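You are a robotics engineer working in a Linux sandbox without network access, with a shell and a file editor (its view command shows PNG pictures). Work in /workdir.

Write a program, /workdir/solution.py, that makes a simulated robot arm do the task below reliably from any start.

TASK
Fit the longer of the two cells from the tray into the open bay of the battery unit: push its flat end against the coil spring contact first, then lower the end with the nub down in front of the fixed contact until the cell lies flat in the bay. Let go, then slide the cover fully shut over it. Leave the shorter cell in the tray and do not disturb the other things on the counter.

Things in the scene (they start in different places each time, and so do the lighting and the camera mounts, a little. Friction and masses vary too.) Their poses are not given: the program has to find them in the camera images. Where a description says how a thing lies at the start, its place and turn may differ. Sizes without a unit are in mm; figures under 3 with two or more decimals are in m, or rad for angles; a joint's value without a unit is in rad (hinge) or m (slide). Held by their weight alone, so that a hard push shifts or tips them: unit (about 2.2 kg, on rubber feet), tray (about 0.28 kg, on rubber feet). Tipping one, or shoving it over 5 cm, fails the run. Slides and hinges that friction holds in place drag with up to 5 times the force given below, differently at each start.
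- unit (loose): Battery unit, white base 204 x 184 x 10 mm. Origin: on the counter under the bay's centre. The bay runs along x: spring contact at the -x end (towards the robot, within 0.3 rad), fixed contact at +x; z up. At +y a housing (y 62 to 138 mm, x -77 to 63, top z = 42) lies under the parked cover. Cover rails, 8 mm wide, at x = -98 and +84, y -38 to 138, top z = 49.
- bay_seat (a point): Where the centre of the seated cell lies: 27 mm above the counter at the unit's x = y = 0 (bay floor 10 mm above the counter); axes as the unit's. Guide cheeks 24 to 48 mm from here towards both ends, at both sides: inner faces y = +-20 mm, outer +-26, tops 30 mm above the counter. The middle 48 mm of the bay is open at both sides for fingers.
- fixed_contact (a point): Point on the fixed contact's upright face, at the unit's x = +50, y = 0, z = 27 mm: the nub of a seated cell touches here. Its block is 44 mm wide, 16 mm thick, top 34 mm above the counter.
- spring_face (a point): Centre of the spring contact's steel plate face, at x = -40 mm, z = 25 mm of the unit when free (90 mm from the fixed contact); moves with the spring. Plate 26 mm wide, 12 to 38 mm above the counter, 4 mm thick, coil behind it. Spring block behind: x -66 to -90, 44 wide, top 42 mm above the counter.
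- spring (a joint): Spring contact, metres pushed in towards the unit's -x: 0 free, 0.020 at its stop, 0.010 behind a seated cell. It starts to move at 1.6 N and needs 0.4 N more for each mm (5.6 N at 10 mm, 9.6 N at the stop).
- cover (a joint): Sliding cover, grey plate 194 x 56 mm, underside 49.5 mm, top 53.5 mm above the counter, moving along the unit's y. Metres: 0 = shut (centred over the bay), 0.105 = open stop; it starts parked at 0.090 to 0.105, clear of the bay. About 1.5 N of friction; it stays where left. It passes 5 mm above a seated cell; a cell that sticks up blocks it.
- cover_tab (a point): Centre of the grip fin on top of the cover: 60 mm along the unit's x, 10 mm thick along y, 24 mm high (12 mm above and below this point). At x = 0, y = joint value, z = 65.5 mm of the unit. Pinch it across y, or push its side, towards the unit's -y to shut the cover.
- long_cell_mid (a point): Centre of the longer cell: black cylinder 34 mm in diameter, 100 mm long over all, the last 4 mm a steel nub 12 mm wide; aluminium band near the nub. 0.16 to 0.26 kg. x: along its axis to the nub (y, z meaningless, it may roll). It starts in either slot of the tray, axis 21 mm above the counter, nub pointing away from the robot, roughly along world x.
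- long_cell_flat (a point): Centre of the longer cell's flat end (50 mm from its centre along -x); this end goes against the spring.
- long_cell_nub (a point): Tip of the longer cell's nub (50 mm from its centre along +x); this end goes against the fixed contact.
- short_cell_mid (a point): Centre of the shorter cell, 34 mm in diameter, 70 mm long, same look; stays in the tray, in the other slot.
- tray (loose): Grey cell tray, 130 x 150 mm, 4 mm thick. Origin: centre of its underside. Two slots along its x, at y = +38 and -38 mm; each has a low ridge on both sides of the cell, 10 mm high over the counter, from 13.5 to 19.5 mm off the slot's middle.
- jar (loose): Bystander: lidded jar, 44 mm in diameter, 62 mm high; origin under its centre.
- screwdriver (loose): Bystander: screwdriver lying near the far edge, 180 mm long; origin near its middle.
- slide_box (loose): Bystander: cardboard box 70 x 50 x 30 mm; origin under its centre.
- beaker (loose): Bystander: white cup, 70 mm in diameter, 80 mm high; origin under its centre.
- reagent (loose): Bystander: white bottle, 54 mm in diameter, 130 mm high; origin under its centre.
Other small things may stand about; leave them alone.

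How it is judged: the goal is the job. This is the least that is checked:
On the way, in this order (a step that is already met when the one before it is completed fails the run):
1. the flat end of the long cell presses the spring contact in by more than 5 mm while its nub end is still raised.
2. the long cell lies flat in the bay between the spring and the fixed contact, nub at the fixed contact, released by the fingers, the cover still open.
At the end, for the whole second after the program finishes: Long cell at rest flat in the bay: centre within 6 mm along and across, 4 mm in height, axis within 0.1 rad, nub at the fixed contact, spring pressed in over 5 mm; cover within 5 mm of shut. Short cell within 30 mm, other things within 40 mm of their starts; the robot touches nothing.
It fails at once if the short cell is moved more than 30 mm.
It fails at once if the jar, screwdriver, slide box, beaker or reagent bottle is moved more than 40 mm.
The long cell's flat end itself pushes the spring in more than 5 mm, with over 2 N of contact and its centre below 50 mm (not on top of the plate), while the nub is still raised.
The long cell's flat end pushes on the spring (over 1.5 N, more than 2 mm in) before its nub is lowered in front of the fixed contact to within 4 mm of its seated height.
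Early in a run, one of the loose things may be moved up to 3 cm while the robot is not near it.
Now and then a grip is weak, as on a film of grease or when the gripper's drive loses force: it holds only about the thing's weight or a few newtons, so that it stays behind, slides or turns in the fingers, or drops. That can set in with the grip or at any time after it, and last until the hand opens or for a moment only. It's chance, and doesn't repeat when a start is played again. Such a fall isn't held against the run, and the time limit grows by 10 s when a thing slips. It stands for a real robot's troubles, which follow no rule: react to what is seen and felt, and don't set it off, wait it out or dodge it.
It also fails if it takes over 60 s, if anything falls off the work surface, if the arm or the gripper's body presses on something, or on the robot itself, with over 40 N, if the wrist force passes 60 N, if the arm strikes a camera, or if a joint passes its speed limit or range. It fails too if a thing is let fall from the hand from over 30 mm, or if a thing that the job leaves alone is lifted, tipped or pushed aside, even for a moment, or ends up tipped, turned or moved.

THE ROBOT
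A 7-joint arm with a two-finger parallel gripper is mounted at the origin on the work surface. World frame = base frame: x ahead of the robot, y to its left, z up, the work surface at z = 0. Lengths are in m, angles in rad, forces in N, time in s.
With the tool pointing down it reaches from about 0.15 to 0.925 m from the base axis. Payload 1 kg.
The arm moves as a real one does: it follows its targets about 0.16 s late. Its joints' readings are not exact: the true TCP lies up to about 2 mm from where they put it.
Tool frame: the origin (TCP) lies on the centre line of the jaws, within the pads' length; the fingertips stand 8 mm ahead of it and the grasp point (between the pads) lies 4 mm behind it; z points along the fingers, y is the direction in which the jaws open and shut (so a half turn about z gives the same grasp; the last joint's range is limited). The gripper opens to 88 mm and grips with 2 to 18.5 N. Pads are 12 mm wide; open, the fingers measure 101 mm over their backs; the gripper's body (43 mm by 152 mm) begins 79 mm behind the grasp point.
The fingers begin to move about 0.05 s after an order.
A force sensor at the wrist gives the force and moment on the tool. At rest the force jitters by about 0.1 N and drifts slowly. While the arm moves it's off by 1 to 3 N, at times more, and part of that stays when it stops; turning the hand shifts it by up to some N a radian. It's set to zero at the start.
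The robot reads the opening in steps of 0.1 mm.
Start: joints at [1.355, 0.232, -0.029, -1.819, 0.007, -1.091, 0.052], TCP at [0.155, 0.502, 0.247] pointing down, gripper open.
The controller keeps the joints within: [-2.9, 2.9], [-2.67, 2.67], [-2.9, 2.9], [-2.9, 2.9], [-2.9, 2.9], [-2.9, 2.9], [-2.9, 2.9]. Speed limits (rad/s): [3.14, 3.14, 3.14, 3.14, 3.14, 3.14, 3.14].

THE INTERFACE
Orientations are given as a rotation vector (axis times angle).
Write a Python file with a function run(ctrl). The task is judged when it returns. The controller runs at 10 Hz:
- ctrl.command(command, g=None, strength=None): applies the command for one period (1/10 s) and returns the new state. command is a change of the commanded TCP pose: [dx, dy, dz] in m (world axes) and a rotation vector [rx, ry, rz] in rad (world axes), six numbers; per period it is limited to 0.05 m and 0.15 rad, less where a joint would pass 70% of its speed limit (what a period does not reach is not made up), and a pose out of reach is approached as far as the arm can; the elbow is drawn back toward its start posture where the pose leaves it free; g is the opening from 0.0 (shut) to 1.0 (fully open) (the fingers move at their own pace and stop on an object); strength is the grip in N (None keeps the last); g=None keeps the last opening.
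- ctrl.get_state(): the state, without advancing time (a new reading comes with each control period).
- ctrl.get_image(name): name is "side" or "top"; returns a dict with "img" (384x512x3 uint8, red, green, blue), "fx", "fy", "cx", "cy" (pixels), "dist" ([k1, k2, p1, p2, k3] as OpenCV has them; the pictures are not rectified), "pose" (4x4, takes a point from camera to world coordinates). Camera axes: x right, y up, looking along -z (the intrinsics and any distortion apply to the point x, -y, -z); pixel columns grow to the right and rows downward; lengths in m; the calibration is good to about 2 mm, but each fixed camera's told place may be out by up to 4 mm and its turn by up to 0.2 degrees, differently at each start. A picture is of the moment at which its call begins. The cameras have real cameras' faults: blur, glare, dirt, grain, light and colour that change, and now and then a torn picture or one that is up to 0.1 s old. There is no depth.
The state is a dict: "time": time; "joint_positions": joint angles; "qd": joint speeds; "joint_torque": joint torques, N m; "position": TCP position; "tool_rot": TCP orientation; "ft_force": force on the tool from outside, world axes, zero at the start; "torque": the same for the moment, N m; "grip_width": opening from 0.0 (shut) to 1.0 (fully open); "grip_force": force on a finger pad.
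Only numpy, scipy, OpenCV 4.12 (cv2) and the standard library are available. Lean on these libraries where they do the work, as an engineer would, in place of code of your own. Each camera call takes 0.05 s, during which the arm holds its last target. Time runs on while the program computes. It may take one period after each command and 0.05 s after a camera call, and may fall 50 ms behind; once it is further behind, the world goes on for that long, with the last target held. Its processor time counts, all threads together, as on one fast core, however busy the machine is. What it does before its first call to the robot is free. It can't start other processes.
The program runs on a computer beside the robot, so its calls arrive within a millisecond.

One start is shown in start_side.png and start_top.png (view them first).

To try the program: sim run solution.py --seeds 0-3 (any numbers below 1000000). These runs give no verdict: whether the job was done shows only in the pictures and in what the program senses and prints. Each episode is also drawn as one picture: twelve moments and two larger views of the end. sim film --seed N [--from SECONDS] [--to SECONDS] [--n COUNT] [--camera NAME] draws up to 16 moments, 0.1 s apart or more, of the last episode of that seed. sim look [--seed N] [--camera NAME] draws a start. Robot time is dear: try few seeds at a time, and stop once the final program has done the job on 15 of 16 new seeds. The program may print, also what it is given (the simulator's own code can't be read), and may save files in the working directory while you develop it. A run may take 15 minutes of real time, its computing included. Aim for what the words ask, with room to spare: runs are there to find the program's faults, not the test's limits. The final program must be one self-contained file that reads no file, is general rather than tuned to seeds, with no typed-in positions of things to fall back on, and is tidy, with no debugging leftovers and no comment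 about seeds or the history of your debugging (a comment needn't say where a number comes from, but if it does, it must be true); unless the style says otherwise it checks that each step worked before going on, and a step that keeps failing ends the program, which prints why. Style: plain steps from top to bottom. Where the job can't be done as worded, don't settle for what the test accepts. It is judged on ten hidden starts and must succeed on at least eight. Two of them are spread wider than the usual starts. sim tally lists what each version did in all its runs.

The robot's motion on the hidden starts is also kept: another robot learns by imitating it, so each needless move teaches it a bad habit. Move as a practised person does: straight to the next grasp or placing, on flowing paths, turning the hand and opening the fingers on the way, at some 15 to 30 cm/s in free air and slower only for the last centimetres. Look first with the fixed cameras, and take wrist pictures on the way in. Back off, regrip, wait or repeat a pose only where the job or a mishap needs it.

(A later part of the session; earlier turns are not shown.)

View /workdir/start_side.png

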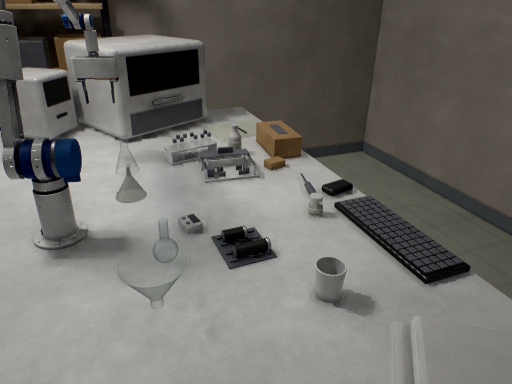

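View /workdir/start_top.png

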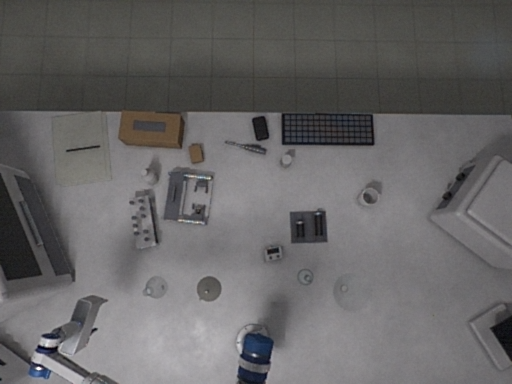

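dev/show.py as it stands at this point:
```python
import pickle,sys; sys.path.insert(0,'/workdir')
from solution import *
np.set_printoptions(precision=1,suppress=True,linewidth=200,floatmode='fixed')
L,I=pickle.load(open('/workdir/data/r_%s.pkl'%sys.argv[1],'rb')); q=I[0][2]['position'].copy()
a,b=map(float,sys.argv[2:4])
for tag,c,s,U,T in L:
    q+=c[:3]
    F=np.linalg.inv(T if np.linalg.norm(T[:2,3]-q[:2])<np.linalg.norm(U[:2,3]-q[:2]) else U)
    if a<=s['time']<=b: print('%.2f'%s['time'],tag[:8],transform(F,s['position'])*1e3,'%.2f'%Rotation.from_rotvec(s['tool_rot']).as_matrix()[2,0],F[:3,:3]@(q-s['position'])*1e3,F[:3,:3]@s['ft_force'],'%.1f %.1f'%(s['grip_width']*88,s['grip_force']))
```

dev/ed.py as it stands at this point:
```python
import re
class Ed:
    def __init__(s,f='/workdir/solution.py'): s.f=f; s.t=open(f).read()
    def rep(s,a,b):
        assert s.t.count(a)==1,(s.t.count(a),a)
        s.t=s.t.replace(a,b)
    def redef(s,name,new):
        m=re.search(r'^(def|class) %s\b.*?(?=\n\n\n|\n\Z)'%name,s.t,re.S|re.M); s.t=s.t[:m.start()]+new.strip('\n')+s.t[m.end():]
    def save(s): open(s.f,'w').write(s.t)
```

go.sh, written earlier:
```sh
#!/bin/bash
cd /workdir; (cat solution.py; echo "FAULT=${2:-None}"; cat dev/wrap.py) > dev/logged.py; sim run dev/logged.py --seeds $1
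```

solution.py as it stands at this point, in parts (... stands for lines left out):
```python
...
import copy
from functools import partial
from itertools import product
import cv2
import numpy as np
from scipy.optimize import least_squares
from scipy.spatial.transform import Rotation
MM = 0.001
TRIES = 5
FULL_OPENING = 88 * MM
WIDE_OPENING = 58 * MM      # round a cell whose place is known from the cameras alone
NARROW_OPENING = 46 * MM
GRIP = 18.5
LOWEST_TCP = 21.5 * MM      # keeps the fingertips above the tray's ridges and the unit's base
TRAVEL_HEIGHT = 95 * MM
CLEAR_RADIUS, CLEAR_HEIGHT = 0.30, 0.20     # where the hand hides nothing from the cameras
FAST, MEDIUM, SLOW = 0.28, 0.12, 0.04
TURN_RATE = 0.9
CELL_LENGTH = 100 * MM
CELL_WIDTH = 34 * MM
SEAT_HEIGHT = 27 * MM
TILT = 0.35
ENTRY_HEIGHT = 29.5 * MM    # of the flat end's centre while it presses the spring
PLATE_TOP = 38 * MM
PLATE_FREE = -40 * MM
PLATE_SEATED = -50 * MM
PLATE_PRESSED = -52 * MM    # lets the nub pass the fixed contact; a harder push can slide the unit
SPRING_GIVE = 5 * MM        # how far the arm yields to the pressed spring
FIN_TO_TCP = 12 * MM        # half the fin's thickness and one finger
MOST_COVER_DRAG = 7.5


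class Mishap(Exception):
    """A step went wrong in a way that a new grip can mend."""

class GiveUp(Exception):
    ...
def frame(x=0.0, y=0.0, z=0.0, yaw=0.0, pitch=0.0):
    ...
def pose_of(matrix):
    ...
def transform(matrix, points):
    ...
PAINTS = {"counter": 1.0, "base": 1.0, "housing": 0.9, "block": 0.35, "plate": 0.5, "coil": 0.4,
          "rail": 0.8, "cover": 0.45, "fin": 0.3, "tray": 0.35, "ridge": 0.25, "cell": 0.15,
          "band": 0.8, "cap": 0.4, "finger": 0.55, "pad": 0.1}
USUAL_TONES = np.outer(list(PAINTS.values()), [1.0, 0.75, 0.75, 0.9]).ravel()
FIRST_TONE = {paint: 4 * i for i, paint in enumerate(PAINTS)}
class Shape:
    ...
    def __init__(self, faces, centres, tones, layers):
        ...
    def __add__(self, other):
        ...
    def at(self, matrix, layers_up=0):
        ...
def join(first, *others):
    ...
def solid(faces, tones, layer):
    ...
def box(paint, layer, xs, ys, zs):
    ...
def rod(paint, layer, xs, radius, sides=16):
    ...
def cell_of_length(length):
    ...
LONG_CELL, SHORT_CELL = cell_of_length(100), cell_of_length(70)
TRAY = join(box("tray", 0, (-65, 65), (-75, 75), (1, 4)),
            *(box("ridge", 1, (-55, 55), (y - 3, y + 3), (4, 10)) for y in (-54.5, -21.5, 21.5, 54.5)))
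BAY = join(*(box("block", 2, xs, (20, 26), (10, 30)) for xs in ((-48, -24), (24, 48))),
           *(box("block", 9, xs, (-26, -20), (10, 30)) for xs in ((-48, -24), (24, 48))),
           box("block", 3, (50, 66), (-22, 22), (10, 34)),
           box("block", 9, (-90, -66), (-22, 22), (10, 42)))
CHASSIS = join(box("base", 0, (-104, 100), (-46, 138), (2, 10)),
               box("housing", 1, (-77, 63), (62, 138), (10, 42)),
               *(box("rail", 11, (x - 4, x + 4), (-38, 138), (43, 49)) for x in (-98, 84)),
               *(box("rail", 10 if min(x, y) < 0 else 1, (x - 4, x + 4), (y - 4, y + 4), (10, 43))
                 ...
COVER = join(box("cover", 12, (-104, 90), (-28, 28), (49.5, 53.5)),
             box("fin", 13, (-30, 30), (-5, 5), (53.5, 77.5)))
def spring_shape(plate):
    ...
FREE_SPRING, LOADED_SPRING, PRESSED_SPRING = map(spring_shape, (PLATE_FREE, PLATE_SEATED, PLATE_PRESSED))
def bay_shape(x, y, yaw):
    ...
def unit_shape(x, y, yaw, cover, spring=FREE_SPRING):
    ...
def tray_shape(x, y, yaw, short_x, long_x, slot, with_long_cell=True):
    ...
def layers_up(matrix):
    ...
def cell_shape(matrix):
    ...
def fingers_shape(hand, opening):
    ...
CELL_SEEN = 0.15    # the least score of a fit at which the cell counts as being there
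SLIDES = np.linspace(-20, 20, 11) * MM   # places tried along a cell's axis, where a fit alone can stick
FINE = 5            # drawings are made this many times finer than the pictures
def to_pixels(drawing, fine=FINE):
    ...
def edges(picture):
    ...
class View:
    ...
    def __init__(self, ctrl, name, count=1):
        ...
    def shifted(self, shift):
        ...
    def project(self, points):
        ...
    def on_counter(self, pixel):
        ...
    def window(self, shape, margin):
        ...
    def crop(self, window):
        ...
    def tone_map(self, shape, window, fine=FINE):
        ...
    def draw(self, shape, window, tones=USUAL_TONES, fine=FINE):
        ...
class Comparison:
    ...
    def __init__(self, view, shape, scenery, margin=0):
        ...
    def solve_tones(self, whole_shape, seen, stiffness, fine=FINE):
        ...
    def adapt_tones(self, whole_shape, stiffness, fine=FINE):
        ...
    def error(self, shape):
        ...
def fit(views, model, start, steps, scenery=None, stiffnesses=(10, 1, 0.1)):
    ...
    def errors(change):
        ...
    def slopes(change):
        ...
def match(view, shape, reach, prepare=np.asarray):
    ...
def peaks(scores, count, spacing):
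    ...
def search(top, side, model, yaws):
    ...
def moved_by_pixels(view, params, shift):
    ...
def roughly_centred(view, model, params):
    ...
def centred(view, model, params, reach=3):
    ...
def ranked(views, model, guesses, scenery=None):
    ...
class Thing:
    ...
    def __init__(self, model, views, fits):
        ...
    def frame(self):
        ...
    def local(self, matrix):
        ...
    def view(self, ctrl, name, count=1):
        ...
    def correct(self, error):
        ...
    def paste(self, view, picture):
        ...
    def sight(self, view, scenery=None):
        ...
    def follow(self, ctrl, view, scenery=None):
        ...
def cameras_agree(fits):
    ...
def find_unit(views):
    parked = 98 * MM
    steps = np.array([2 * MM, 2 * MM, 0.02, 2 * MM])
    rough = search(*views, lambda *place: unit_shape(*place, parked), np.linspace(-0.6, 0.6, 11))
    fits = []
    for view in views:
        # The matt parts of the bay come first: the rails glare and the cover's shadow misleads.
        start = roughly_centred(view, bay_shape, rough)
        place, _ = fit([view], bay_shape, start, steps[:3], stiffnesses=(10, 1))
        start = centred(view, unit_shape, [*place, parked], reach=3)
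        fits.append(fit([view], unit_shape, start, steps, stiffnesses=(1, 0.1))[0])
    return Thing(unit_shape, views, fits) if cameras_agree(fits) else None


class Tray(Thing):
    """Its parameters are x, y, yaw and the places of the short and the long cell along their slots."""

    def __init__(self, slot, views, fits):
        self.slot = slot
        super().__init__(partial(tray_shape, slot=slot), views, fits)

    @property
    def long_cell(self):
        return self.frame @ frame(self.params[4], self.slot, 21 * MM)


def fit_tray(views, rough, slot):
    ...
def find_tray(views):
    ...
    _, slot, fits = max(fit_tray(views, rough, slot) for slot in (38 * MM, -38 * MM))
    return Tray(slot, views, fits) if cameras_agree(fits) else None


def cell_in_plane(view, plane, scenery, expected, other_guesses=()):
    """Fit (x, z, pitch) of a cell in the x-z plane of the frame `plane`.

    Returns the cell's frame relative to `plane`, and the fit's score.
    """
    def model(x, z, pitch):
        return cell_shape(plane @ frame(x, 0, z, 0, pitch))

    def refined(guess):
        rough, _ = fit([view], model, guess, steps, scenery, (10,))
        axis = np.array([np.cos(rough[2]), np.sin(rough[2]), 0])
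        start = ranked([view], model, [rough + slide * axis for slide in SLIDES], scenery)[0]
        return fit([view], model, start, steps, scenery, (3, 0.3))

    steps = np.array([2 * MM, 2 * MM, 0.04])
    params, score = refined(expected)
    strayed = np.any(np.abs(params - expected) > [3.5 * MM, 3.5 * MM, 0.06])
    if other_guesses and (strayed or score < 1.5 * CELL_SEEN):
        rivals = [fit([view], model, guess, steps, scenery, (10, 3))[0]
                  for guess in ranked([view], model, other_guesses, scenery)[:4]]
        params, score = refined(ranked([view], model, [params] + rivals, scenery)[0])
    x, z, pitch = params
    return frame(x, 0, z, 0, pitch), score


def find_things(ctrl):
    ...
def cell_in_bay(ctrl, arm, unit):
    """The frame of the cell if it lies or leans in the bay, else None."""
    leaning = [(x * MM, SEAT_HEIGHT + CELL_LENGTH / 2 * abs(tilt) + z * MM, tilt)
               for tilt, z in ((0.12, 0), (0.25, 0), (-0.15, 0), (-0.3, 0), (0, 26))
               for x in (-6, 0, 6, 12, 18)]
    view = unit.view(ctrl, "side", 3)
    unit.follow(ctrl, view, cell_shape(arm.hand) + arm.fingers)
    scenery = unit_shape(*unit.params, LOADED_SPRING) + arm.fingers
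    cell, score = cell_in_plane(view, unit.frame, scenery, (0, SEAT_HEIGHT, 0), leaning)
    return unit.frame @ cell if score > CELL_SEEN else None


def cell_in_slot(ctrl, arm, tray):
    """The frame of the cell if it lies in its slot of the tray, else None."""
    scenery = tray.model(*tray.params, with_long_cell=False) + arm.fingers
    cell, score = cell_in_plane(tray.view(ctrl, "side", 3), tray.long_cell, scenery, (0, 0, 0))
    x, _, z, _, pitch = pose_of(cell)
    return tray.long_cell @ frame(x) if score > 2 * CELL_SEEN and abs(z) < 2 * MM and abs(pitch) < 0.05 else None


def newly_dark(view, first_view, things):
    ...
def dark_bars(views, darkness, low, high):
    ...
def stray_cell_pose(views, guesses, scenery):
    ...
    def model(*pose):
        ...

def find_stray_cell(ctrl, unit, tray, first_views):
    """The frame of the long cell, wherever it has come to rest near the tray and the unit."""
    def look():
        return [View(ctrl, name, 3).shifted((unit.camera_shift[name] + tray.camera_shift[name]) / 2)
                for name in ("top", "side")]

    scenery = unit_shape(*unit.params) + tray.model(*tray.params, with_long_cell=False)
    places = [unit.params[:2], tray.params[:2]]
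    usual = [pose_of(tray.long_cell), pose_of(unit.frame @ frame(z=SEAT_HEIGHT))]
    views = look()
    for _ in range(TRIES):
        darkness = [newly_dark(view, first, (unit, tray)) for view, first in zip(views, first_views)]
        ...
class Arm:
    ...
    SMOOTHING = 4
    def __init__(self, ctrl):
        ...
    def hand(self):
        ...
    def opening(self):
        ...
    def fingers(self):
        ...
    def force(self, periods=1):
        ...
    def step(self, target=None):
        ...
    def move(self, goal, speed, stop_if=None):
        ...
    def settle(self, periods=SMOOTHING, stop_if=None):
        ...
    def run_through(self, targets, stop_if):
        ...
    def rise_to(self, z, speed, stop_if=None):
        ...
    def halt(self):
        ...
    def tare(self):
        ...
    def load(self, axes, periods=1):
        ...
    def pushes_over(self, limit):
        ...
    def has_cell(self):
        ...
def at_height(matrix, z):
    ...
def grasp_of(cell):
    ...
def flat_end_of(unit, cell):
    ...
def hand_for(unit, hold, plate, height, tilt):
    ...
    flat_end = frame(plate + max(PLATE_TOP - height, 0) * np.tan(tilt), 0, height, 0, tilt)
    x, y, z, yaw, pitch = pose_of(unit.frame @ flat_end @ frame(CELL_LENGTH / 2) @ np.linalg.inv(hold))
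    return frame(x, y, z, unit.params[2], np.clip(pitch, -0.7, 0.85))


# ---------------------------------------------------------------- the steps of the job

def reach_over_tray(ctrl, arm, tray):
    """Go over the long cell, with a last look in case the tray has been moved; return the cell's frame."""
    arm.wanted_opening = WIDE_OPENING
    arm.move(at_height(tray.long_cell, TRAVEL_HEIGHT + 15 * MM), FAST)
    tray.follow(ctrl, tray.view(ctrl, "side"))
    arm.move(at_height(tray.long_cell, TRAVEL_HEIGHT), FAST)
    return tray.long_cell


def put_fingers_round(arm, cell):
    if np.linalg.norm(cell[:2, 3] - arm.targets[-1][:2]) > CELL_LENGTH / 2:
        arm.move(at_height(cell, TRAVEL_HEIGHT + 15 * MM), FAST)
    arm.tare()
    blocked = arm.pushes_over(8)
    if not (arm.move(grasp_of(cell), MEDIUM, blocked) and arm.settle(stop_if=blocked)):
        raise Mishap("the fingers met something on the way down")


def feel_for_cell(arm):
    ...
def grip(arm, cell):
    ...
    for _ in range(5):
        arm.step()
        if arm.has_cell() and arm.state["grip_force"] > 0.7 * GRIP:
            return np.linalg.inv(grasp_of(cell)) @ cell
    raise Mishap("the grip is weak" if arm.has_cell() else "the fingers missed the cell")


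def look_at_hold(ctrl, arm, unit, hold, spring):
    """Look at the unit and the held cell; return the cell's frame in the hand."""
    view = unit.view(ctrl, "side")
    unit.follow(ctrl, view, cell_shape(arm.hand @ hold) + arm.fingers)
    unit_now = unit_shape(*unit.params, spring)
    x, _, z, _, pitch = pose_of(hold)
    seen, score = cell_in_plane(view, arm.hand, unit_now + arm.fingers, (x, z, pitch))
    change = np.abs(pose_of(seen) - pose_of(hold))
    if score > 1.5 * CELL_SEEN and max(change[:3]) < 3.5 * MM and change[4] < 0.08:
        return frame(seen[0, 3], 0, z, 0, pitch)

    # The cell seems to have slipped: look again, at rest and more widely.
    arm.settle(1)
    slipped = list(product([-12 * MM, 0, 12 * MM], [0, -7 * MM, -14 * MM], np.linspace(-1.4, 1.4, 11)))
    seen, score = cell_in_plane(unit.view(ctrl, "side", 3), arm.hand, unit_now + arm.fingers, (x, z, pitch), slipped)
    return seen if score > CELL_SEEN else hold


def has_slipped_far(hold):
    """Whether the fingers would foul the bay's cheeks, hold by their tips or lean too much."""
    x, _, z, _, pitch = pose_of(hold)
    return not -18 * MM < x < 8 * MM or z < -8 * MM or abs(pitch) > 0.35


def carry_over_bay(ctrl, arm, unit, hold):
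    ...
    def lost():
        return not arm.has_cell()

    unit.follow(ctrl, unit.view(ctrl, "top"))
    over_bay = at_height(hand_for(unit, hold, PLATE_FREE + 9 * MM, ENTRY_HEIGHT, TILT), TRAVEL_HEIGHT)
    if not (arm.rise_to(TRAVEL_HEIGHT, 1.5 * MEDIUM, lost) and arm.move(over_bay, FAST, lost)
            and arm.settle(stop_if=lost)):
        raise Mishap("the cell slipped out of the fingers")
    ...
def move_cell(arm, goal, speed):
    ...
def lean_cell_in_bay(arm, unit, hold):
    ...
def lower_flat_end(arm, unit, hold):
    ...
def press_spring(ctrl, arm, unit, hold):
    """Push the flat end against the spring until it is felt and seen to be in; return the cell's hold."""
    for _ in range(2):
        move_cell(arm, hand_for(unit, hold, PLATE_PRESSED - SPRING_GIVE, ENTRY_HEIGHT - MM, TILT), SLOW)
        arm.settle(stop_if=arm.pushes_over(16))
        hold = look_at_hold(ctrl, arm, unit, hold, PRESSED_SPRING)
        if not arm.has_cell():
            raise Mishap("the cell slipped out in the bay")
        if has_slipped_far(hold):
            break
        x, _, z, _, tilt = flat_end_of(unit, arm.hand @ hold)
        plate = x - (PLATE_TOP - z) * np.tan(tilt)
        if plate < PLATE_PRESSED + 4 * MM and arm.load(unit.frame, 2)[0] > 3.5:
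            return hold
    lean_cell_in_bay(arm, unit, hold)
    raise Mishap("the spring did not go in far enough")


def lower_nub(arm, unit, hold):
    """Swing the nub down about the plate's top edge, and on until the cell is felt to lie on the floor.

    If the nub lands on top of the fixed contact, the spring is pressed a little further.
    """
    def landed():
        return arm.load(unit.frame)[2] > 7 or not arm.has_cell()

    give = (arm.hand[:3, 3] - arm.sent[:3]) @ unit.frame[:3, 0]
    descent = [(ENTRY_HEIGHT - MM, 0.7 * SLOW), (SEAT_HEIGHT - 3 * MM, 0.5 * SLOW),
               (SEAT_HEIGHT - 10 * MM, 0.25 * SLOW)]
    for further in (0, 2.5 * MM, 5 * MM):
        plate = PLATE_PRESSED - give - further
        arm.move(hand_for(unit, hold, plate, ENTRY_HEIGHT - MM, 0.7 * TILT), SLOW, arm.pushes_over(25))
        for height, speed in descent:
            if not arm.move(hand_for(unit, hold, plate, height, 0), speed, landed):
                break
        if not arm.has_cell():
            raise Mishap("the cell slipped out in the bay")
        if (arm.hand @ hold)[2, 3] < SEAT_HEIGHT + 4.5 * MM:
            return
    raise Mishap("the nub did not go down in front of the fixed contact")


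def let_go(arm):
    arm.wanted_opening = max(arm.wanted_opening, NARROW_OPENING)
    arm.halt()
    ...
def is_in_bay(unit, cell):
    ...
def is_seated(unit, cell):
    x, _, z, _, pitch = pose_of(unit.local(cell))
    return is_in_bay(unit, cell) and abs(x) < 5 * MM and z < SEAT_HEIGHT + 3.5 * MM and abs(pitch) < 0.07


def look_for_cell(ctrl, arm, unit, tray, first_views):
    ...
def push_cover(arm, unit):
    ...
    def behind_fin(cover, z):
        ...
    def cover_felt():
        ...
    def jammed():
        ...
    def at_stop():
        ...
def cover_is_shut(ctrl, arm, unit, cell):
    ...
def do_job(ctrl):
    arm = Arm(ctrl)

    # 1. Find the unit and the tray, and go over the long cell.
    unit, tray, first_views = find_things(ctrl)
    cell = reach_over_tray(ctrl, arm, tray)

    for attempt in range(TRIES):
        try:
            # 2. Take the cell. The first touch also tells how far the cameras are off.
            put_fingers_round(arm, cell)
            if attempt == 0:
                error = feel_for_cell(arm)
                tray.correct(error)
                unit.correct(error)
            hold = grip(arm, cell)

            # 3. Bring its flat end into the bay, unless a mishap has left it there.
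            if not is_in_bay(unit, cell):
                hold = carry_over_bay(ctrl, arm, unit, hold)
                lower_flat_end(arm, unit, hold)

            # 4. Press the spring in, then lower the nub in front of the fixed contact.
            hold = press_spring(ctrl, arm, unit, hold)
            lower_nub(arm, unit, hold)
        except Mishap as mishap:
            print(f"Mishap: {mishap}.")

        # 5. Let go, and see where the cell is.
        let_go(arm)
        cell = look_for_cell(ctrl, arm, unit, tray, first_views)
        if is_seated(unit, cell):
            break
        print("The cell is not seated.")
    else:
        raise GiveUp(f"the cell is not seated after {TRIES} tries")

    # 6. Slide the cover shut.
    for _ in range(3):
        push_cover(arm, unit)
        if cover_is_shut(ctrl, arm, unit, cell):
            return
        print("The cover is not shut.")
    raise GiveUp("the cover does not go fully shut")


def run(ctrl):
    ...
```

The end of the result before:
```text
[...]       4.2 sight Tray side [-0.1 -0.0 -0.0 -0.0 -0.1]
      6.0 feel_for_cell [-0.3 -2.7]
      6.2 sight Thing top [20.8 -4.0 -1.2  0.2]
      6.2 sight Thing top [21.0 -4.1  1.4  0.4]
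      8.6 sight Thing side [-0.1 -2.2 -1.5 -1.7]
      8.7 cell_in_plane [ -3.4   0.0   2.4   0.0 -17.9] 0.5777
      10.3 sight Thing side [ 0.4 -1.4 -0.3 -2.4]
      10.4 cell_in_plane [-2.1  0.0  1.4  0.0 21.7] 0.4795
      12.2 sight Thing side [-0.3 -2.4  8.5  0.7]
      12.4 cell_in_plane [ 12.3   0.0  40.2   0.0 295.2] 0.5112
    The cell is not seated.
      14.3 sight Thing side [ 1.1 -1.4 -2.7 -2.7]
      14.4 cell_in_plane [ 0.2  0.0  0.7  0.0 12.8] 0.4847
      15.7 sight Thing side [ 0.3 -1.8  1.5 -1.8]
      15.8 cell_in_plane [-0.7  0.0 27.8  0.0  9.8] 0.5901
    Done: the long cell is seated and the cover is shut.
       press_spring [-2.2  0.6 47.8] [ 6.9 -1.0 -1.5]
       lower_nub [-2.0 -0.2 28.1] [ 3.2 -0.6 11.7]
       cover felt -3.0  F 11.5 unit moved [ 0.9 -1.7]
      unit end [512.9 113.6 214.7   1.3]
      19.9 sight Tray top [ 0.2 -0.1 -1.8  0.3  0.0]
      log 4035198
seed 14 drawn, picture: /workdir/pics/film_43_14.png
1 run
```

```bash
cd /workdir/dev; python3 show.py 3801238 11.3 12.3; echo; python3 show.py 3927132 5.1 6.5; echo; python3 show.py 3927132 11.3 15.4; echo;  python3 show.py 4035198 5.3 6.6; echo; python3 show.py 4035198 10.2 12.2
```

```text
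11.90 put_fing [-231.3  137.9  200.4] 0.00 [ 0.9  1.2 -1.0] [-0.3  0.0  0.2] 46.0 0.0
12.00 put_fing [-231.5  138.5  199.9] 0.00 [ 2.4  4.1 -1.8] [-0.6  0.5  0.6] 46.0 0.0
12.10 put_fing [-230.7  141.1  198.7] -0.00 [ 3.6  6.9 -2.4] [-1.1  0.1  0.9] 46.0 0.0
12.20 put_fing [-124.7 -246.2  197.1] -0.00 [ 8.2  6.4 -3.4] [-0.2  0.0  0.0] 46.0 0.0
12.30 put_fing [-119.9 -241.7  195.0] -0.00 [ 9.0  7.1 -3.8] [-0.5 -0.3 -0.3] 46.0 0.0

5.16 put_fing [10.1 38.5 24.1] 0.00 [ 0.2 -0.5 -2.6] [-0.5  0.7  0.3] 58.0 0.0
5.26 feel_for [10.1 38.4 22.2] 0.00 [ 0.2 -0.4 -0.7] [0.0 0.6 0.2] 55.9 0.0
5.36 feel_for [ 9.9 38.4 20.9] -0.00 [ 0.4 -0.4  0.6] [-0.3  0.6  0.1] 52.6 0.0
5.46 feel_for [10.0 38.4 21.0] -0.00 [ 0.3 -0.4  0.5] [-0.4  0.1  0.0] 49.1 0.0
5.56 feel_for [10.1 38.4 21.4] 0.00 [ 0.2 -0.4  0.1] [-0.2  0.4  0.1] 45.6 0.0
5.66 feel_for [10.2 38.5 21.7] 0.00 [ 0.1 -0.5 -0.2] [-0.3  0.3 -0.1] 42.1 0.0
5.76 feel_for [10.2 38.0 21.9] 0.00 [ 0.1  0.0 -0.4] [-0.2 -0.9 -0.1] 38.6 0.7
5.86 feel_for [10.2 37.2 21.9] 0.00 [ 0.1 -2.0 -0.4] [-0.1 -0.6  0.2] 37.2 0.4
5.96 grip [10.2 38.6 22.0] 0.00 [ 0.1 -0.6 -0.5] [-0.2 -0.6 -0.2] 33.4 19.1
6.16 carry_ov [10.2 38.5 22.1] 0.00 [ 0.1 -0.5  4.0] [-0.1 -0.1 -1.2] 33.3 18.5
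6.26 carry_ov [ 9.3 39.3 24.4] -0.00 [ 1.0 -1.3 10.9] [-0.9  0.5 -1.6] 33.3 18.5
6.36 carry_ov [ 8.5 39.2 31.3] -0.00 [ 1.8 -1.2 17.7] [ 0.5  0.5 -2.3] 33.3 18.5
6.46 carry_ov [ 8.4 38.8 43.3] -0.00 [ 1.9 -0.8 24.1] [ 0.7  0.1 -2.9] 33.3 18.5

11.39 press_sp [13.2 -0.3 39.7] 0.26 [-1.3  0.3 -0.4] [ 0.6 -2.0  2.9] 33.4 18.5
11.49 press_sp [13.1 -0.4 39.8] 0.26 [-3.1  0.4  0.1] [ 2.3 -3.0 -0.2] 33.4 18.5
11.59 press_sp [11.7 -0.5 40.1] 0.27 [-4.6  0.5  0.9] [ 3.0 -2.5 -0.1] 33.4 18.5
11.69 press_sp [ 9.2 -0.4 41.0] 0.28 [-6.0  0.4  1.3] [ 3.7 -2.3 -1.4] 33.4 18.5
11.79 press_sp [ 6.3 -0.4 42.3] 0.30 [-7.0  0.4  1.3] [ 4.5 -2.4 -1.2] 33.4 18.5
11.89 press_sp [ 3.2 -0.4 43.9] 0.31 [-6.8  0.4  0.8] [ 6.2 -2.5 -1.3] 33.4 18.5
11.99 press_sp [ 0.5 -0.3 45.3] 0.33 [-6.1  0.3  0.0] [ 7.4 -3.3 -0.4] 33.4 18.5
12.09 press_sp [-1.5 -0.3 46.4] 0.34 [-5.1  0.3 -0.7] [ 8.0 -3.0 -0.4] 33.4 18.5
12.19 press_sp [-2.6 -0.2 47.1] 0.34 [-4.0  0.2 -1.4] [ 7.7 -3.1 -0.4] 33.4 18.5
12.43 press_sp [-3.2 -0.2 47.5] 0.35 [-3.5  0.2 -1.9] [ 8.0 -3.3 -0.4] 33.4 18.5
13.06 lower_nu [-3.1 -0.3 47.3] 0.35 [-3.3  0.3 -2.5] [ 7.8 -1.5 -0.1] 33.4 18.5
13.16 lower_nu [-3.3 -0.3 46.1] 0.34 [-2.7  0.3 -3.0] [ 7.7 -1.4  0.4] 33.4 18.5
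13.26 lower_nu [-3.1 -0.2 44.4] 0.32 [-2.2  0.2 -3.9] [ 7.6 -1.6  1.1] 33.4 18.5
13.36 lower_nu [-2.6 -0.2 42.0] 0.29 [-2.1  0.2 -4.7] [ 8.0 -0.4  0.9] 33.4 18.5
13.46 lower_nu [-2.0 -0.3 38.9] 0.24 [-2.5  0.3 -4.8] [ 7.0 -1.9  0.8] 33.4 18.5
13.56 lower_nu [-1.5 -0.4 35.6] 0.19 [-3.2  0.4 -4.7] [ 6.9 -2.3  1.7] 33.4 18.5
13.66 lower_nu [-1.2 -0.5 32.8] 0.14 [-4.0  0.5 -5.0] [ 5.6 -2.4  0.4] 33.4 18.5
13.76 lower_nu [-0.8 -0.8 30.5] 0.08 [-4.8  0.8 -5.5] [ 6.9 -2.8  1.4] 33.4 18.5
13.86 lower_nu [-0.7 -0.9 27.7] 0.03 [-5.2  0.9 -5.3] [ 6.5 -2.4  1.6] 33.4 18.5
13.96 lower_nu [-0.6 -0.8 27.1] -0.01 [-5.4  0.8 -6.9] [-0.8 -5.2 26.5] 33.4 18.5
14.06 lower_nu [-0.1 -0.8 27.1] -0.02 [-1.0 -0.0  0.7] [-1.6 -6.8 27.8] 33.4 18.5
14.16 lower_nu [ 0.7 -0.8 27.4] -0.01 [-1.5  0.1 -0.6] [ 2.7 -2.9  7.2] 33.4 18.5
14.26 lower_nu [ 0.8 -0.8 27.5] -0.01 [-0.9  0.1  0.6] [ 4.0 -2.6  1.7] 33.4 18.5
14.36 lower_nu [ 1.7 -0.8 27.5] 0.01 [-3.4  0.2  1.9] [ 3.5 -3.4 -0.2] 33.4 18.5
14.46 lower_nu [ 1.5 -0.8 28.1] 0.03 [-5.6  0.4  3.3] [ 6.3 -2.3 -2.9] 33.4 18.5
14.56 lower_nu [ 0.0 -0.8 29.9] 0.07 [-6.6  0.6  2.8] [ 7.4 -1.9 -2.6] 33.4 18.5
14.66 lower_nu [-2.2 -0.5 31.7] 0.11 [-6.3  0.5  0.8] [ 7.3 -1.9 -1.8] 33.4 18.5
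14.76 lower_nu [-4.0 -0.4 32.5] 0.12 [-5.7  0.4 -1.6] [ 8.9 -2.9 -1.7] 33.4 18.5
14.86 lower_nu [-5.4 -0.2 32.0] 0.11 [-4.8  0.2 -4.1] [ 8.1 -1.3 -0.6] 33.4 18.5
14.96 lower_nu [-5.7 -0.3 30.6] 0.07 [-4.9  0.3 -5.6] [ 7.5 -3.6  1.1] 33.4 18.5
15.06 lower_nu [-5.4 -0.6 27.9] 0.03 [-5.5  0.6 -5.5] [ 7.8 -3.0 -0.6] 33.4 18.5
15.16 lower_nu [-5.3 -0.6 27.1] -0.01 [-5.7  0.6 -6.9] [-0.4 -5.0 25.2] 33.4 18.5
15.26 let_go [-6.3  0.5 25.2] -0.03 [ 1.0 -1.1  2.0] [-0.7  0.6  0.4] 37.4 0.0

5.33 put_fing [-1.0 38.6 24.1] 0.00 [-0.0 -0.6 -2.6] [-0.7  0.0 -0.3] 58.0 0.0
5.42 feel_for [-0.9 38.5 22.3] 0.00 [-0.1 -0.5 -0.8] [-0.4 -0.2 -0.5] 55.9 0.0
5.53 feel_for [-1.1 38.5 21.0] -0.00 [ 0.1 -0.5  0.5] [ 0.2  0.1 -0.2] 52.6 0.0
5.62 feel_for [-1.2 38.5 20.8] -0.00 [ 0.2 -0.5  0.7] [ 0.4 -0.1 -0.5] 49.1 0.0
5.72 feel_for [-1.0 38.5 21.3] 0.00 [ 0.0 -0.5  0.3] [ 0.2  0.1 -0.3] 45.6 0.0
5.83 feel_for [-0.9 38.5 21.6] 0.00 [-0.1 -0.5 -0.1] [-0.0 -0.4 -0.4] 42.1 0.0
5.92 feel_for [-0.8 38.0 21.9] 0.00 [-0.2 -0.0 -0.4] [-0.4 -1.1 -0.1] 38.6 0.7
6.03 feel_for [-0.9 37.3 22.0] 0.00 [-0.1 -2.1 -0.5] [ 0.4 -0.8 -0.1] 37.2 0.4
6.12 grip [-0.9 38.6 22.0] 0.00 [-0.0 -0.6 -0.5] [ 0.5 -0.5 -0.6] 33.4 19.1
6.33 carry_ov [-1.0 38.5 22.1] 0.00 [-0.0 -0.5  4.0] [ 0.1 -0.8 -2.4] 33.4 18.5
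6.42 carry_ov [-1.9 39.6 24.0] -0.00 [ 0.9 -1.6 11.3] [-0.2  0.3 -2.8] 33.4 18.5
6.53 carry_ov [-2.5 40.1 30.8] -0.00 [ 1.5 -2.1 18.2] [ 0.9  1.0 -3.3] 33.4 18.5

10.28 press_sp [ 0.9  0.2 49.5] 0.35 [-4.4 -0.2 -2.2] [ 6.1 -1.6 -1.2] 33.4 18.5
10.53 lower_nu [-0.1  0.3 49.4] 0.35 [-3.6 -0.3 -3.6] [ 6.5 -1.9 -1.1] 33.4 18.5
10.62 lower_nu [-0.9  0.2 49.1] 0.33 [-2.7 -0.2 -5.3] [ 6.1 -1.1 -1.1] 33.4 18.5
10.72 lower_nu [-3.6  0.6 46.3] 0.30 [-0.2 -0.6 -5.2] [ 3.2 -0.5 -0.4] 33.6 2.0
10.82 lower_nu [-4.3  0.4 43.7] 0.25 [ 0.4 -0.4 -5.9] [ 2.9 -0.6  0.7] 33.6 2.0
10.93 lower_nu [-4.0  0.3 41.2] 0.20 [-0.0 -0.3 -5.9] [0.7 0.4 4.3] 33.7 2.0
11.03 lower_nu [-4.1  0.3 38.6] 0.15 [-0.1 -0.3 -5.8] [ 1.4 -0.0  4.3] 33.8 2.0
11.12 lower_nu [-4.3  0.3 35.9] 0.10 [ 0.0 -0.3 -5.6] [ 0.9 -0.0  4.7] 33.8 2.0
11.22 lower_nu [-4.3  0.4 33.5] 0.06 [-0.0 -0.4 -5.5] [ 0.2 -0.5  3.6] 33.8 2.0
11.32 lower_nu [-4.5  0.4 31.1] 0.03 [ 0.1 -0.4 -5.1] [ 0.1 -0.3  4.6] 33.8 2.0
11.43 lower_nu [-4.4  0.4 28.6] 0.01 [ 0.1 -0.4 -4.3] [ 0.6 -0.2  4.1] 33.8 2.0
11.53 lower_nu [-4.5  0.4 26.3] 0.01 [ 0.1 -0.4 -3.3] [-0.5 -0.2  3.6] 33.8 2.0
11.62 lower_nu [-4.6  0.4 24.5] 0.00 [ 0.2 -0.4 -2.5] [ 1.0 -0.1  4.0] 33.8 2.0
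11.72 lower_nu [-4.7  0.4 23.2] 0.00 [ 0.3 -0.4 -2.2] [ 0.1 -0.6  3.7] 33.8 2.0
11.82 lower_nu [-4.5  0.4 22.0] 0.00 [ 0.1 -0.4 -2.0] [ 0.5 -0.7  3.6] 33.8 2.0
11.93 lower_nu [-4.2  0.3 21.0] 0.00 [-0.2 -0.3 -2.0] [ 0.3 -0.3  3.4] 33.7 2.0
12.03 let_go [-4.1  0.6 20.3] 0.00 [-0.1 -0.3  0.7] [-0.4  0.4  0.2] 37.1 0.0
```

```bash
cd /workdir/dev; python3 - <<'E'
from ed import *
e=Ed()
e.rep("FINE = 5   ","CELL_SCATTER = np.array([4.5 * MM, 5.5 * MM, 0.1])     # (x, z, pitch): how far off a good fit may be\nFINE = 5   ")
e.rep("np.abs(params - expected) > [3.5 * MM, 3.5 * MM, 0.06])","np.abs(params - expected) > CELL_SCATTER)")
e.rep('''    Returns the cell's frame relative to `plane`, and the fit's score.
''','''    Returns these and the fit's score. The other guesses are tried if the cell is not as expected.
''')
e.rep('''    x, z, pitch = params
    return frame(x, 0, z, 0, pitch), score''','''    return params, score''')
e.rep('''    cell, score = cell_in_plane(view, unit.frame,''','''    (x, z, pitch), score = cell_in_plane(view, unit.frame,''')
e.rep("return unit.frame @ cell if score","return unit.frame @ frame(x, 0, z, 0, pitch) if score")
e.rep('''    cell, score = cell_in_plane(tray.view(ctrl, "side", 3), tray.long_cell, scenery, (0, 0, 0))
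    x, _, z, _, pitch = pose_of(cell)
''','''    (x, z, pitch), score = cell_in_plane(tray.view(ctrl, "side", 3), tray.long_cell, scenery, (0, 0, 0))
''')
e.redef('look_at_hold','''
def look_at_hold(ctrl, arm, unit, hold, spring):
    """Look at the unit and the held cell; return the cell's frame in the hand."""
    view = unit.view(ctrl, "side")
    unit.follow(ctrl, view, cell_shape(arm.hand @ hold) + arm.fingers)
    unit_now = unit_shape(*unit.params, spring)
    expected = pose_of(hold)[[0, 2, 4]]
    seen, score = cell_in_plane(view, arm.hand, unit_now + arm.fingers, expected)
    if score < 1.5 * CELL_SEEN or np.any(np.abs(seen - expected) > CELL_SCATTER):
        # The cell seems to have slipped: look again, at rest and more widely.
        arm.settle(1)
        slipped = list(product([-12 * MM, 0, 12 * MM], [0, -7 * MM, -14 * MM], np.linspace(-1.4, 1.4, 11)))
        seen, score = cell_in_plane(unit.view(ctrl, "side", 3), arm.hand, unit_now + arm.fingers, expected, slipped)
        if score < CELL_SEEN:
            return hold
    # The side camera tells x well; z and pitch are taken from it only where they have plainly changed.
    _, z, pitch = np.where(np.abs(seen - expected) > CELL_SCATTER, seen, expected)
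    return frame(seen[0], 0, z, 0, pitch)
''')
e.rep('''        hold = look_at_hold(ctrl, arm, unit, hold, PRESSED_SPRING)
        if not arm.has_cell():
            raise Mishap("the cell slipped out in the bay")
''','''        if not arm.has_cell():
            raise Mishap("the cell slipped out in the bay")
        spring_force, cheek_force, _ = arm.load(unit.frame, 2)
        if abs(cheek_force) > 2:
            unit.correct(unit.frame[:2, 1] * cheek_force * SIDEWAYS_GIVE)
        hold = look_at_hold(ctrl, arm, unit, hold, PRESSED_SPRING)
''')
e.rep("arm.load(unit.frame, 2)[0] > 3.5","spring_force > 3.5")
e.rep("FIN_TO_TCP = 12","SIDEWAYS_GIVE = 1 * MM      # and how far to each newton from the side\nFIN_TO_TCP = 12")
e.redef('lower_nub','''
def lower_nub(arm, unit, hold):
    """Swing the nub down about the plate's top edge, and on until the cell is felt to lie on the floor.

    If the nub lands on top of the fixed contact, the spring is pressed a little further.
    """
    def landed():
        return arm.load(unit.frame)[2] > 7 or not arm.has_cell()

    give = (arm.hand[:3, 3] - arm.sent[:3]) @ unit.frame[:3, 0]
    for further in (0, 2.5 * MM, 5 * MM):
        pressing = partial(hand_for, unit, hold, PLATE_PRESSED - give - further)
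        arm.move(pressing(ENTRY_HEIGHT - MM, 0.7 * TILT), SLOW, arm.pushes_over(25))
        if (arm.move(pressing(ENTRY_HEIGHT - MM, 0), 0.7 * SLOW, landed)
                and arm.move(pressing(SEAT_HEIGHT - 9 * MM, 0), 0.3 * SLOW, landed)):
            raise Mishap("the bay's floor was not felt")
        if not arm.has_cell():
            raise Mishap("the cell slipped out in the bay")
        if (arm.hand @ hold)[2, 3] < SEAT_HEIGHT + 4.5 * MM:
            return
    raise Mishap("the nub did not go down in front of the fixed contact")
''')
e.rep("z < SEAT_HEIGHT + 3.5 * MM and abs(pitch) < 0.07","z < SEAT_HEIGHT + 4 * MM and abs(pitch) < 0.07")
e.redef('reach_over_tray','''
def reach_over_tray(ctrl, arm, tray):
    """Go over the long cell, with a last look in case the tray has been moved."""
    arm.wanted_opening = WIDE_OPENING
    arm.move(at_height(tray.long_cell, TRAVEL_HEIGHT + 15 * MM), FAST)
    tray.follow(ctrl, tray.view(ctrl, "side"))
    arm.move(at_height(tray.long_cell, TRAVEL_HEIGHT), FAST)
''')
e.redef('put_fingers_round','''
def put_fingers_round(arm, grasp, speed):
    arm.tare()
    blocked = arm.pushes_over(8)
    if not (arm.move(grasp, speed, blocked) and arm.settle(stop_if=blocked)):
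        raise Mishap("the fingers met something on the way down")
''')
e.redef('grip','''
def grip(arm):
    arm.wanted_opening = 0
    for _ in range(5):
        arm.step()
        if arm.has_cell() and arm.state["grip_force"] > 0.7 * GRIP:
            return
    raise Mishap("the grip is weak" if arm.has_cell() else "the fingers missed the cell")


def take_from_tray(arm, unit, tray):
    """Grip the cell and return its frame in the hand. The first touch tells how far the cameras are off."""
    put_fingers_round(arm, grasp_of(tray.long_cell), MEDIUM)
    error = feel_for_cell(arm)
    tray.correct(error)
    unit.correct(error)
    grip(arm)
    return np.linalg.inv(grasp_of(tray.long_cell)) @ tray.long_cell


def crowding(grasp, opening, scenery):
    """The area, seen from above, of the scenery that stands in the open fingers' way or close to it."""
    faces = transform(np.linalg.inv(frame(*pose_of(grasp)[:4])), scenery.faces) / MM
    outlines = np.float32(faces[faces[:, :, 2].max(axis=1) > -10, :, :2])
    fingers = [cv2.boxPoints(((0, side * (opening / 2 / MM + 4)), (20, 12), 0)) for side in (-1, 1)]
    return sum(cv2.intersectConvexConvex(outline, finger)[0]
               for outline, finger in product(outlines, fingers) if cv2.contourArea(outline) > 1)


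def take_again(arm, unit, tray, cell):
    """Grip the cell where a mishap has left it, at a spot with room; return its frame in the hand."""
    scenery = unit_shape(*unit.params) + tray.without_long_cell
    choices = [(grasp_of(cell @ frame(slide)), opening)
               for opening in (NARROW_OPENING, CELL_WIDTH + 6 * MM) for slide in sorted(SLIDES, key=abs)]
    grasp, arm.wanted_opening = min(choices, key=lambda choice: crowding(*choice, scenery))
    if np.linalg.norm(grasp[:2, 3] - arm.sent[:2]) > CELL_LENGTH / 2:
        arm.move(at_height(grasp, TRAVEL_HEIGHT + 15 * MM), FAST)
        arm.move(at_height(grasp, grasp[2, 3] + 45 * MM), MEDIUM)
    put_fingers_round(arm, grasp, 0.75 * SLOW)
    grip(arm)
    return np.linalg.inv(grasp) @ cell
''')
e.rep('''    @property
    def long_cell(self):''','''    @property
    def without_long_cell(self):
        return self.model(*self.params, with_long_cell=False)

    @property
    def long_cell(self):''')
e.t=e.t.replace("tray.model(*tray.params, with_long_cell=False)","tray.without_long_cell")
a=e.t.index("    cell = reach_over_tray("); b=e.t.index("                hold = carry_over_bay")
e.t=e.t[:a]+'''    reach_over_tray(ctrl, arm, tray)

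    cell = tray.long_cell
    for attempt in range(TRIES):
        try:
            # 2. Take the cell.
            hold = take_again(arm, unit, tray, cell) if attempt else take_from_tray(arm, unit, tray)

            # 3. Bring its flat end into the bay, unless a mishap has left it there.
            if not is_in_bay(unit, cell):
'''+e.t[b:]
e.save()
E
./go.sh 11-11 "('carry_over_bay',1.2,'drop')"; ./go.sh 12-12;  ./go.sh 15-15 "('carry_over_bay',0.9,1.2)"; ./go.sh 17-17 "('carry_over_bay',0.8,'drop')"; ./go.sh 20-20 "('carry_over_bay',0.6,'drop')"
```

```text
seed 11: ran (28.41 s, 2.01 s of it while the program computed)
  peaks (forces smoothed over 0.04 s; joint_speed as a share of its limit): {'wrist_N': 11.53, 'joint_speed': 0.36}
  printed:
      1.0 find_things [ 502.0  159.4 -281.2   97.7] [ 380.8 -279.3 -729.6    3.8   10.1] 
      4.0 sight Tray side [-0.2 -0.0  5.6  0.3  1.1]
      5.8 feel_for_cell [0.0 0.0]
      5.9 sight Thing top [-8.3 25.7  1.8 -1.8]
      6.0 sight Thing top [-8.3 25.5 -1.4 -1.1]
    Mishap: the cell slipped out of the fingers.
      6.9 cell_in_plane [1.0 0.2 0.2] 0.6811
    The cell is not seated.
      8.4 sight Thing top [-0.0 -0.2 -1.2 -0.8]
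    Mishap: the cell slipped out of the fingers.
      11.5 sight Thing top [ 0.2 -0.1 -2.2 -0.3]
      11.5 sight Tray top [ 0.7  0.5  5.5  0.0 -2.2]
      12.8 find_stray_cell [ 552.2   99.4   19.7 -374.9   -9.3]
    The cell is not seated.
      16.4 sight Thing top [ 0.4  1.5  9.6 -2.5]
      17.6 sight Thing side [-0.6 -0.7  5.9 -0.1]
      17.7 cell_in_plane [ 16.8  -1.2 -42.4] 0.7328
    Mishap: the cell shifted in the fingers on the way.
      19.3 sight Thing side [-0.1 -0.1  4.8 -2.8]
      19.5 cell_in_plane [ 11.6  42.9 265.6] 0.6101
    The cell is not seated.
      21.6 sight Thing side [ 0.4  1.5  3.1 -0.1]
      21.7 cell_in_plane [0.3 0.6 8.7] 0.6612
      22.8 sight Thing side [ 0.1 -0.6 10.9  0.6]
      22.9 cell_in_plane [-0.0 27.4 -5.9] 0.6357
    Done: the long cell is seated and the cover is shut.
       press_spring [-2.1  0.1 47.8] [ 6.4 -1.8 -0.8]
       lower_nub [-0.7 -0.1 30.6] [ 3.2 -2.3  9.6]
       cover felt -3.5  F 9.9 unit moved [-0.4 -1.9]
      unit end [ 493.4  183.0 -272.9    0.4]
      27.1 sight Tray top [-0.2 -0.2  4.1 -0.6  0.0]
      log 3801238
seed 11 drawn, picture: /workdir/pics/film_44_11.png
1 run
seed 12: ran (16.87 s, 0.87 s of it while the program computed)
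  peaks (forces smoothed over 0.04 s; joint_speed as a share of its limit): {'wrist_N': 9.75, 'joint_speed': 0.32}
  printed:
      0.8 find_things [ 441.5  187.3 -189.7  101.0] [ 536.8 -293.0 -538.2   -9.4   10.3] 
      4.0 sight Tray side [ 0.1 -0.1  8.8  0.2 -1.1]
      5.8 feel_for_cell [-1.5 -2.4]
      5.9 sight Thing top [-13.5   8.2  -1.0  -0.1]
      6.0 sight Thing top [-13.6   8.3  -0.4  -0.1]
      8.5 sight Thing side [-0.4 -1.5 -5.0  4.0]
      8.6 cell_in_plane [ -0.5   3.2 -30.1] 0.5305
      10.3 sight Thing side [-0.4 -1.6 -3.3  2.9]
      10.3 cell_in_plane [-0.8  2.8  9.5] 0.5432
      11.8 sight Thing side [ 0.3 -1.0  1.1  0.3]
      11.9 cell_in_plane [ 0.0 28.7 -2.5] 0.6007
    Done: the long cell is seated and the cover is shut.
       press_spring [-2.0 -0.4 48.6] [ 7.3 -3.0  0.9]
       lower_nub [-0.4  1.8 27.9] [ 5.6 -0.9  7.3]
       cover felt -0.5  F 7.9 unit moved [-0.2 -1.6]
      unit end [ 425.9  188.2 -192.7    1.4]
      15.6 sight Tray top [ 0.1  0.7 -1.3  0.1  0.0]
      log 3927132
seed 12 drawn, picture: /workdir/pics/film_45_12.png
1 run
seed 15: ran (21.27 s, 1.62 s of it while the program computed)
  peaks (forces smoothed over 0.04 s; joint_speed as a share of its limit): {'wrist_N': 12.35, 'joint_speed': 0.39}
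  printed:
      0.9 find_things [ 462.4  129.3 -272.3   93.3] [ 528.2 -303.4  128.4    1.4   -1.3] 
      4.1 sight Tray side [-0.0 -0.0 -0.1 -0.0 -0.0]
      6.0 feel_for_cell [ 0.2 -1.8]
      6.1 sight Thing top [19.7 16.7  2.2 -0.4]
      6.2 sight Thing top [19.7 16.8  2.1 -0.4]
      8.5 sight Thing side [ -0.7  -1.6 -13.0   2.3]
      8.6 cell_in_plane [ -0.7  -0.3 -42.0] 0.6276
      10.2 sight Thing side [ -0.6  -1.9 -14.1   0.5]
      10.3 cell_in_plane [   9.3   -4.8 -154.1] 0.4832
      10.9 cell_in_plane [   9.4   -7.9 -167.7] 0.5169
    Mishap: the spring did not go in far enough.
      11.7 sight Thing side [ -0.7  -2.4 -19.1   2.4]
      11.9 cell_in_plane [ 15.4  40.0 286.7] 0.4865
    The cell is not seated.
      14.2 sight Thing side [ -0.1  -1.6 -11.0   0.1]
      14.2 cell_in_plane [ 0.9  1.8 24.5] 0.5757
      15.8 sight Thing side [-0.3 -1.6 -7.9 -1.1]
      15.9 cell_in_plane [ 0.0 27.0 -0.0] 0.6924
    Done: the long cell is seated and the cover is shut.
       press_spring [-2.7  0.9 48.7] [ 7.1 -2.8 -0.0]
       lower_nub [-2.2  0.9 26.8] [ 4.7 -2.5  8.8]
       cover felt -3.2  F 11.3 unit moved [-0.8 -2.9]
      unit end [ 481.5  141.4 -277.9    0.3]
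      20.0 sight Tray top [-0.0  0.2  1.0  0.1  0.0]
      log 3783927
seed 15 drawn, picture: /workdir/pics/film_46_15.png
1 run
seed 17: ran (23.64 s, 1.84 s of it while the program computed)
  peaks (forces smoothed over 0.04 s; joint_speed as a share of its limit): {'wrist_N': 10.84, 'joint_speed': 0.34}
  printed:
      0.9 find_things [527.3 -56.7 -76.6  98.5] [ 494.0 -221.1  202.1  -10.4    4.8] 
      3.7 sight Tray side [-0.1 -0.0  1.6 -0.2 -0.4]
      5.5 feel_for_cell [ 0.8 -3.7]
      5.7 sight Thing top [  0.2 -17.9  -1.5   2.2]
      5.7 sight Thing top [  0.2 -17.8  -1.7   2.1]
    Mishap: the cell slipped out of the fingers.
      7.3 sight Thing side [ 0.4  0.2 -2.7 -1.1]
      7.5 cell_in_plane [ 29.7  52.3 -12.7] 0.0495
      9.0 sight Thing top [-0.4 -0.2 -1.5  0.4]
      9.1 sight Tray top [-0.1  0.1  0.3  0.6  0.2]
      10.3 find_stray_cell [ 544.7 -132.8   18.9 -111.7  -39.1]
    The cell is not seated.
      13.8 sight Thing top [ -0.4   0.1 -20.1  -0.2]
      15.1 sight Thing side [ 1.2  1.0 -0.6 -2.1]
      15.2 cell_in_plane [  8.0  -1.6 -54.6] 0.6567
      16.9 sight Thing side [-0.2  0.5 -0.1 -2.2]
      17.0 cell_in_plane [  7.7  -1.3 -61.5] 0.6036
      18.6 sight Thing side [ 0.2  0.5 -0.1 -2.7]
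      18.7 cell_in_plane [-0.1 26.6 12.7] 0.3828
    Done: the long cell is seated and the cover is shut.
       press_spring [-10.7   0.6  47.1] [ 6.3 -0.5 -0.7]
       lower_nub [-9.7  1.1 28.8] [4.3 1.0 9.2]
       cover felt 0.8  F 8.6 unit moved [ 0.1 -0.0]
      unit end [528.9 -78.3 -79.8  -0.0]
      22.3 sight Tray top [0.1 0.0 0.1 0.3 0.0]
      log 4112339
seed 17 drawn, picture: /workdir/pics/film_47_17.png
1 run
seed 20: ran (26.62 s, 2.07 s of it while the program computed)
  peaks (forces smoothed over 0.04 s; joint_speed as a share of its limit): {'wrist_N': 11.97, 'joint_speed': 0.32}
  printed:
      0.9 find_things [496.6  76.7  14.9  92.8] [ 496.1 -237.6  246.5    3.5   -5.9] 
      4.1 sight Tray side [-0.1  0.0 -0.0 -0.0 -0.1]
      6.0 feel_for_cell [-0.8  3.1]
      6.1 sight Thing top [ -1.8 -19.9   3.3  -2.7]
      6.2 sight Thing top [ -2.1 -19.9  -2.8  -2.6]
    Mishap: the cell slipped out of the fingers.
      8.8 sight Thing top [ 0.2 -1.2 -0.4  1.6]
      8.9 sight Tray top [-0.1 -0.2  0.9  0.8 -0.0]
      10.1 find_stray_cell [ 518.8 -229.6   18.8  265.0   -4.9]
    The cell is not seated.
      13.8 sight Thing top [ 0.1 -0.9  3.5  2.2]
      15.6 sight Thing side [ 0.9 -3.8  7.1 -3.6]
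      15.7 sight Thing side [ 0.9 -3.6  7.7 -3.6]
      15.8 cell_in_plane [-21.6  -1.9  -7.6] 0.6435
    Mishap: the cell shifted in the fingers on the way.
      17.4 sight Thing side [-0.0 -0.5 -2.1 -0.3]
      17.7 cell_in_plane [ 12.4  38.9 316.6] 0.4962
    The cell is not seated.
      20.0 sight Thing side [-0.3 -0.3 -2.8  0.3]
      20.1 cell_in_plane [-1.0 -0.6 33.6] 0.5066
      21.7 sight Thing side [ 0.5 -0.8 -0.6  0.4]
      21.8 cell_in_plane [ 1.1 24.8 -1.4] 0.5115
    Done: the long cell is seated and the cover is shut.
       press_spring [-2.3  1.0 47.6] [ 7.8 -0.2 -1.5]
       lower_nub [-1.5  0.1 26.4] [ 5.5 -0.4  7.0]
       cover felt 2.6  F 10.4 unit moved [ 0.3 -0.6]
      unit end [495.4  55.7  18.6   0.9]
      25.3 sight Tray top [ 0.2 -0.0  0.3  0.2  0.0]
      log 4043937
seed 20 drawn, picture: /workdir/pics/film_48_20.png
1 run
```

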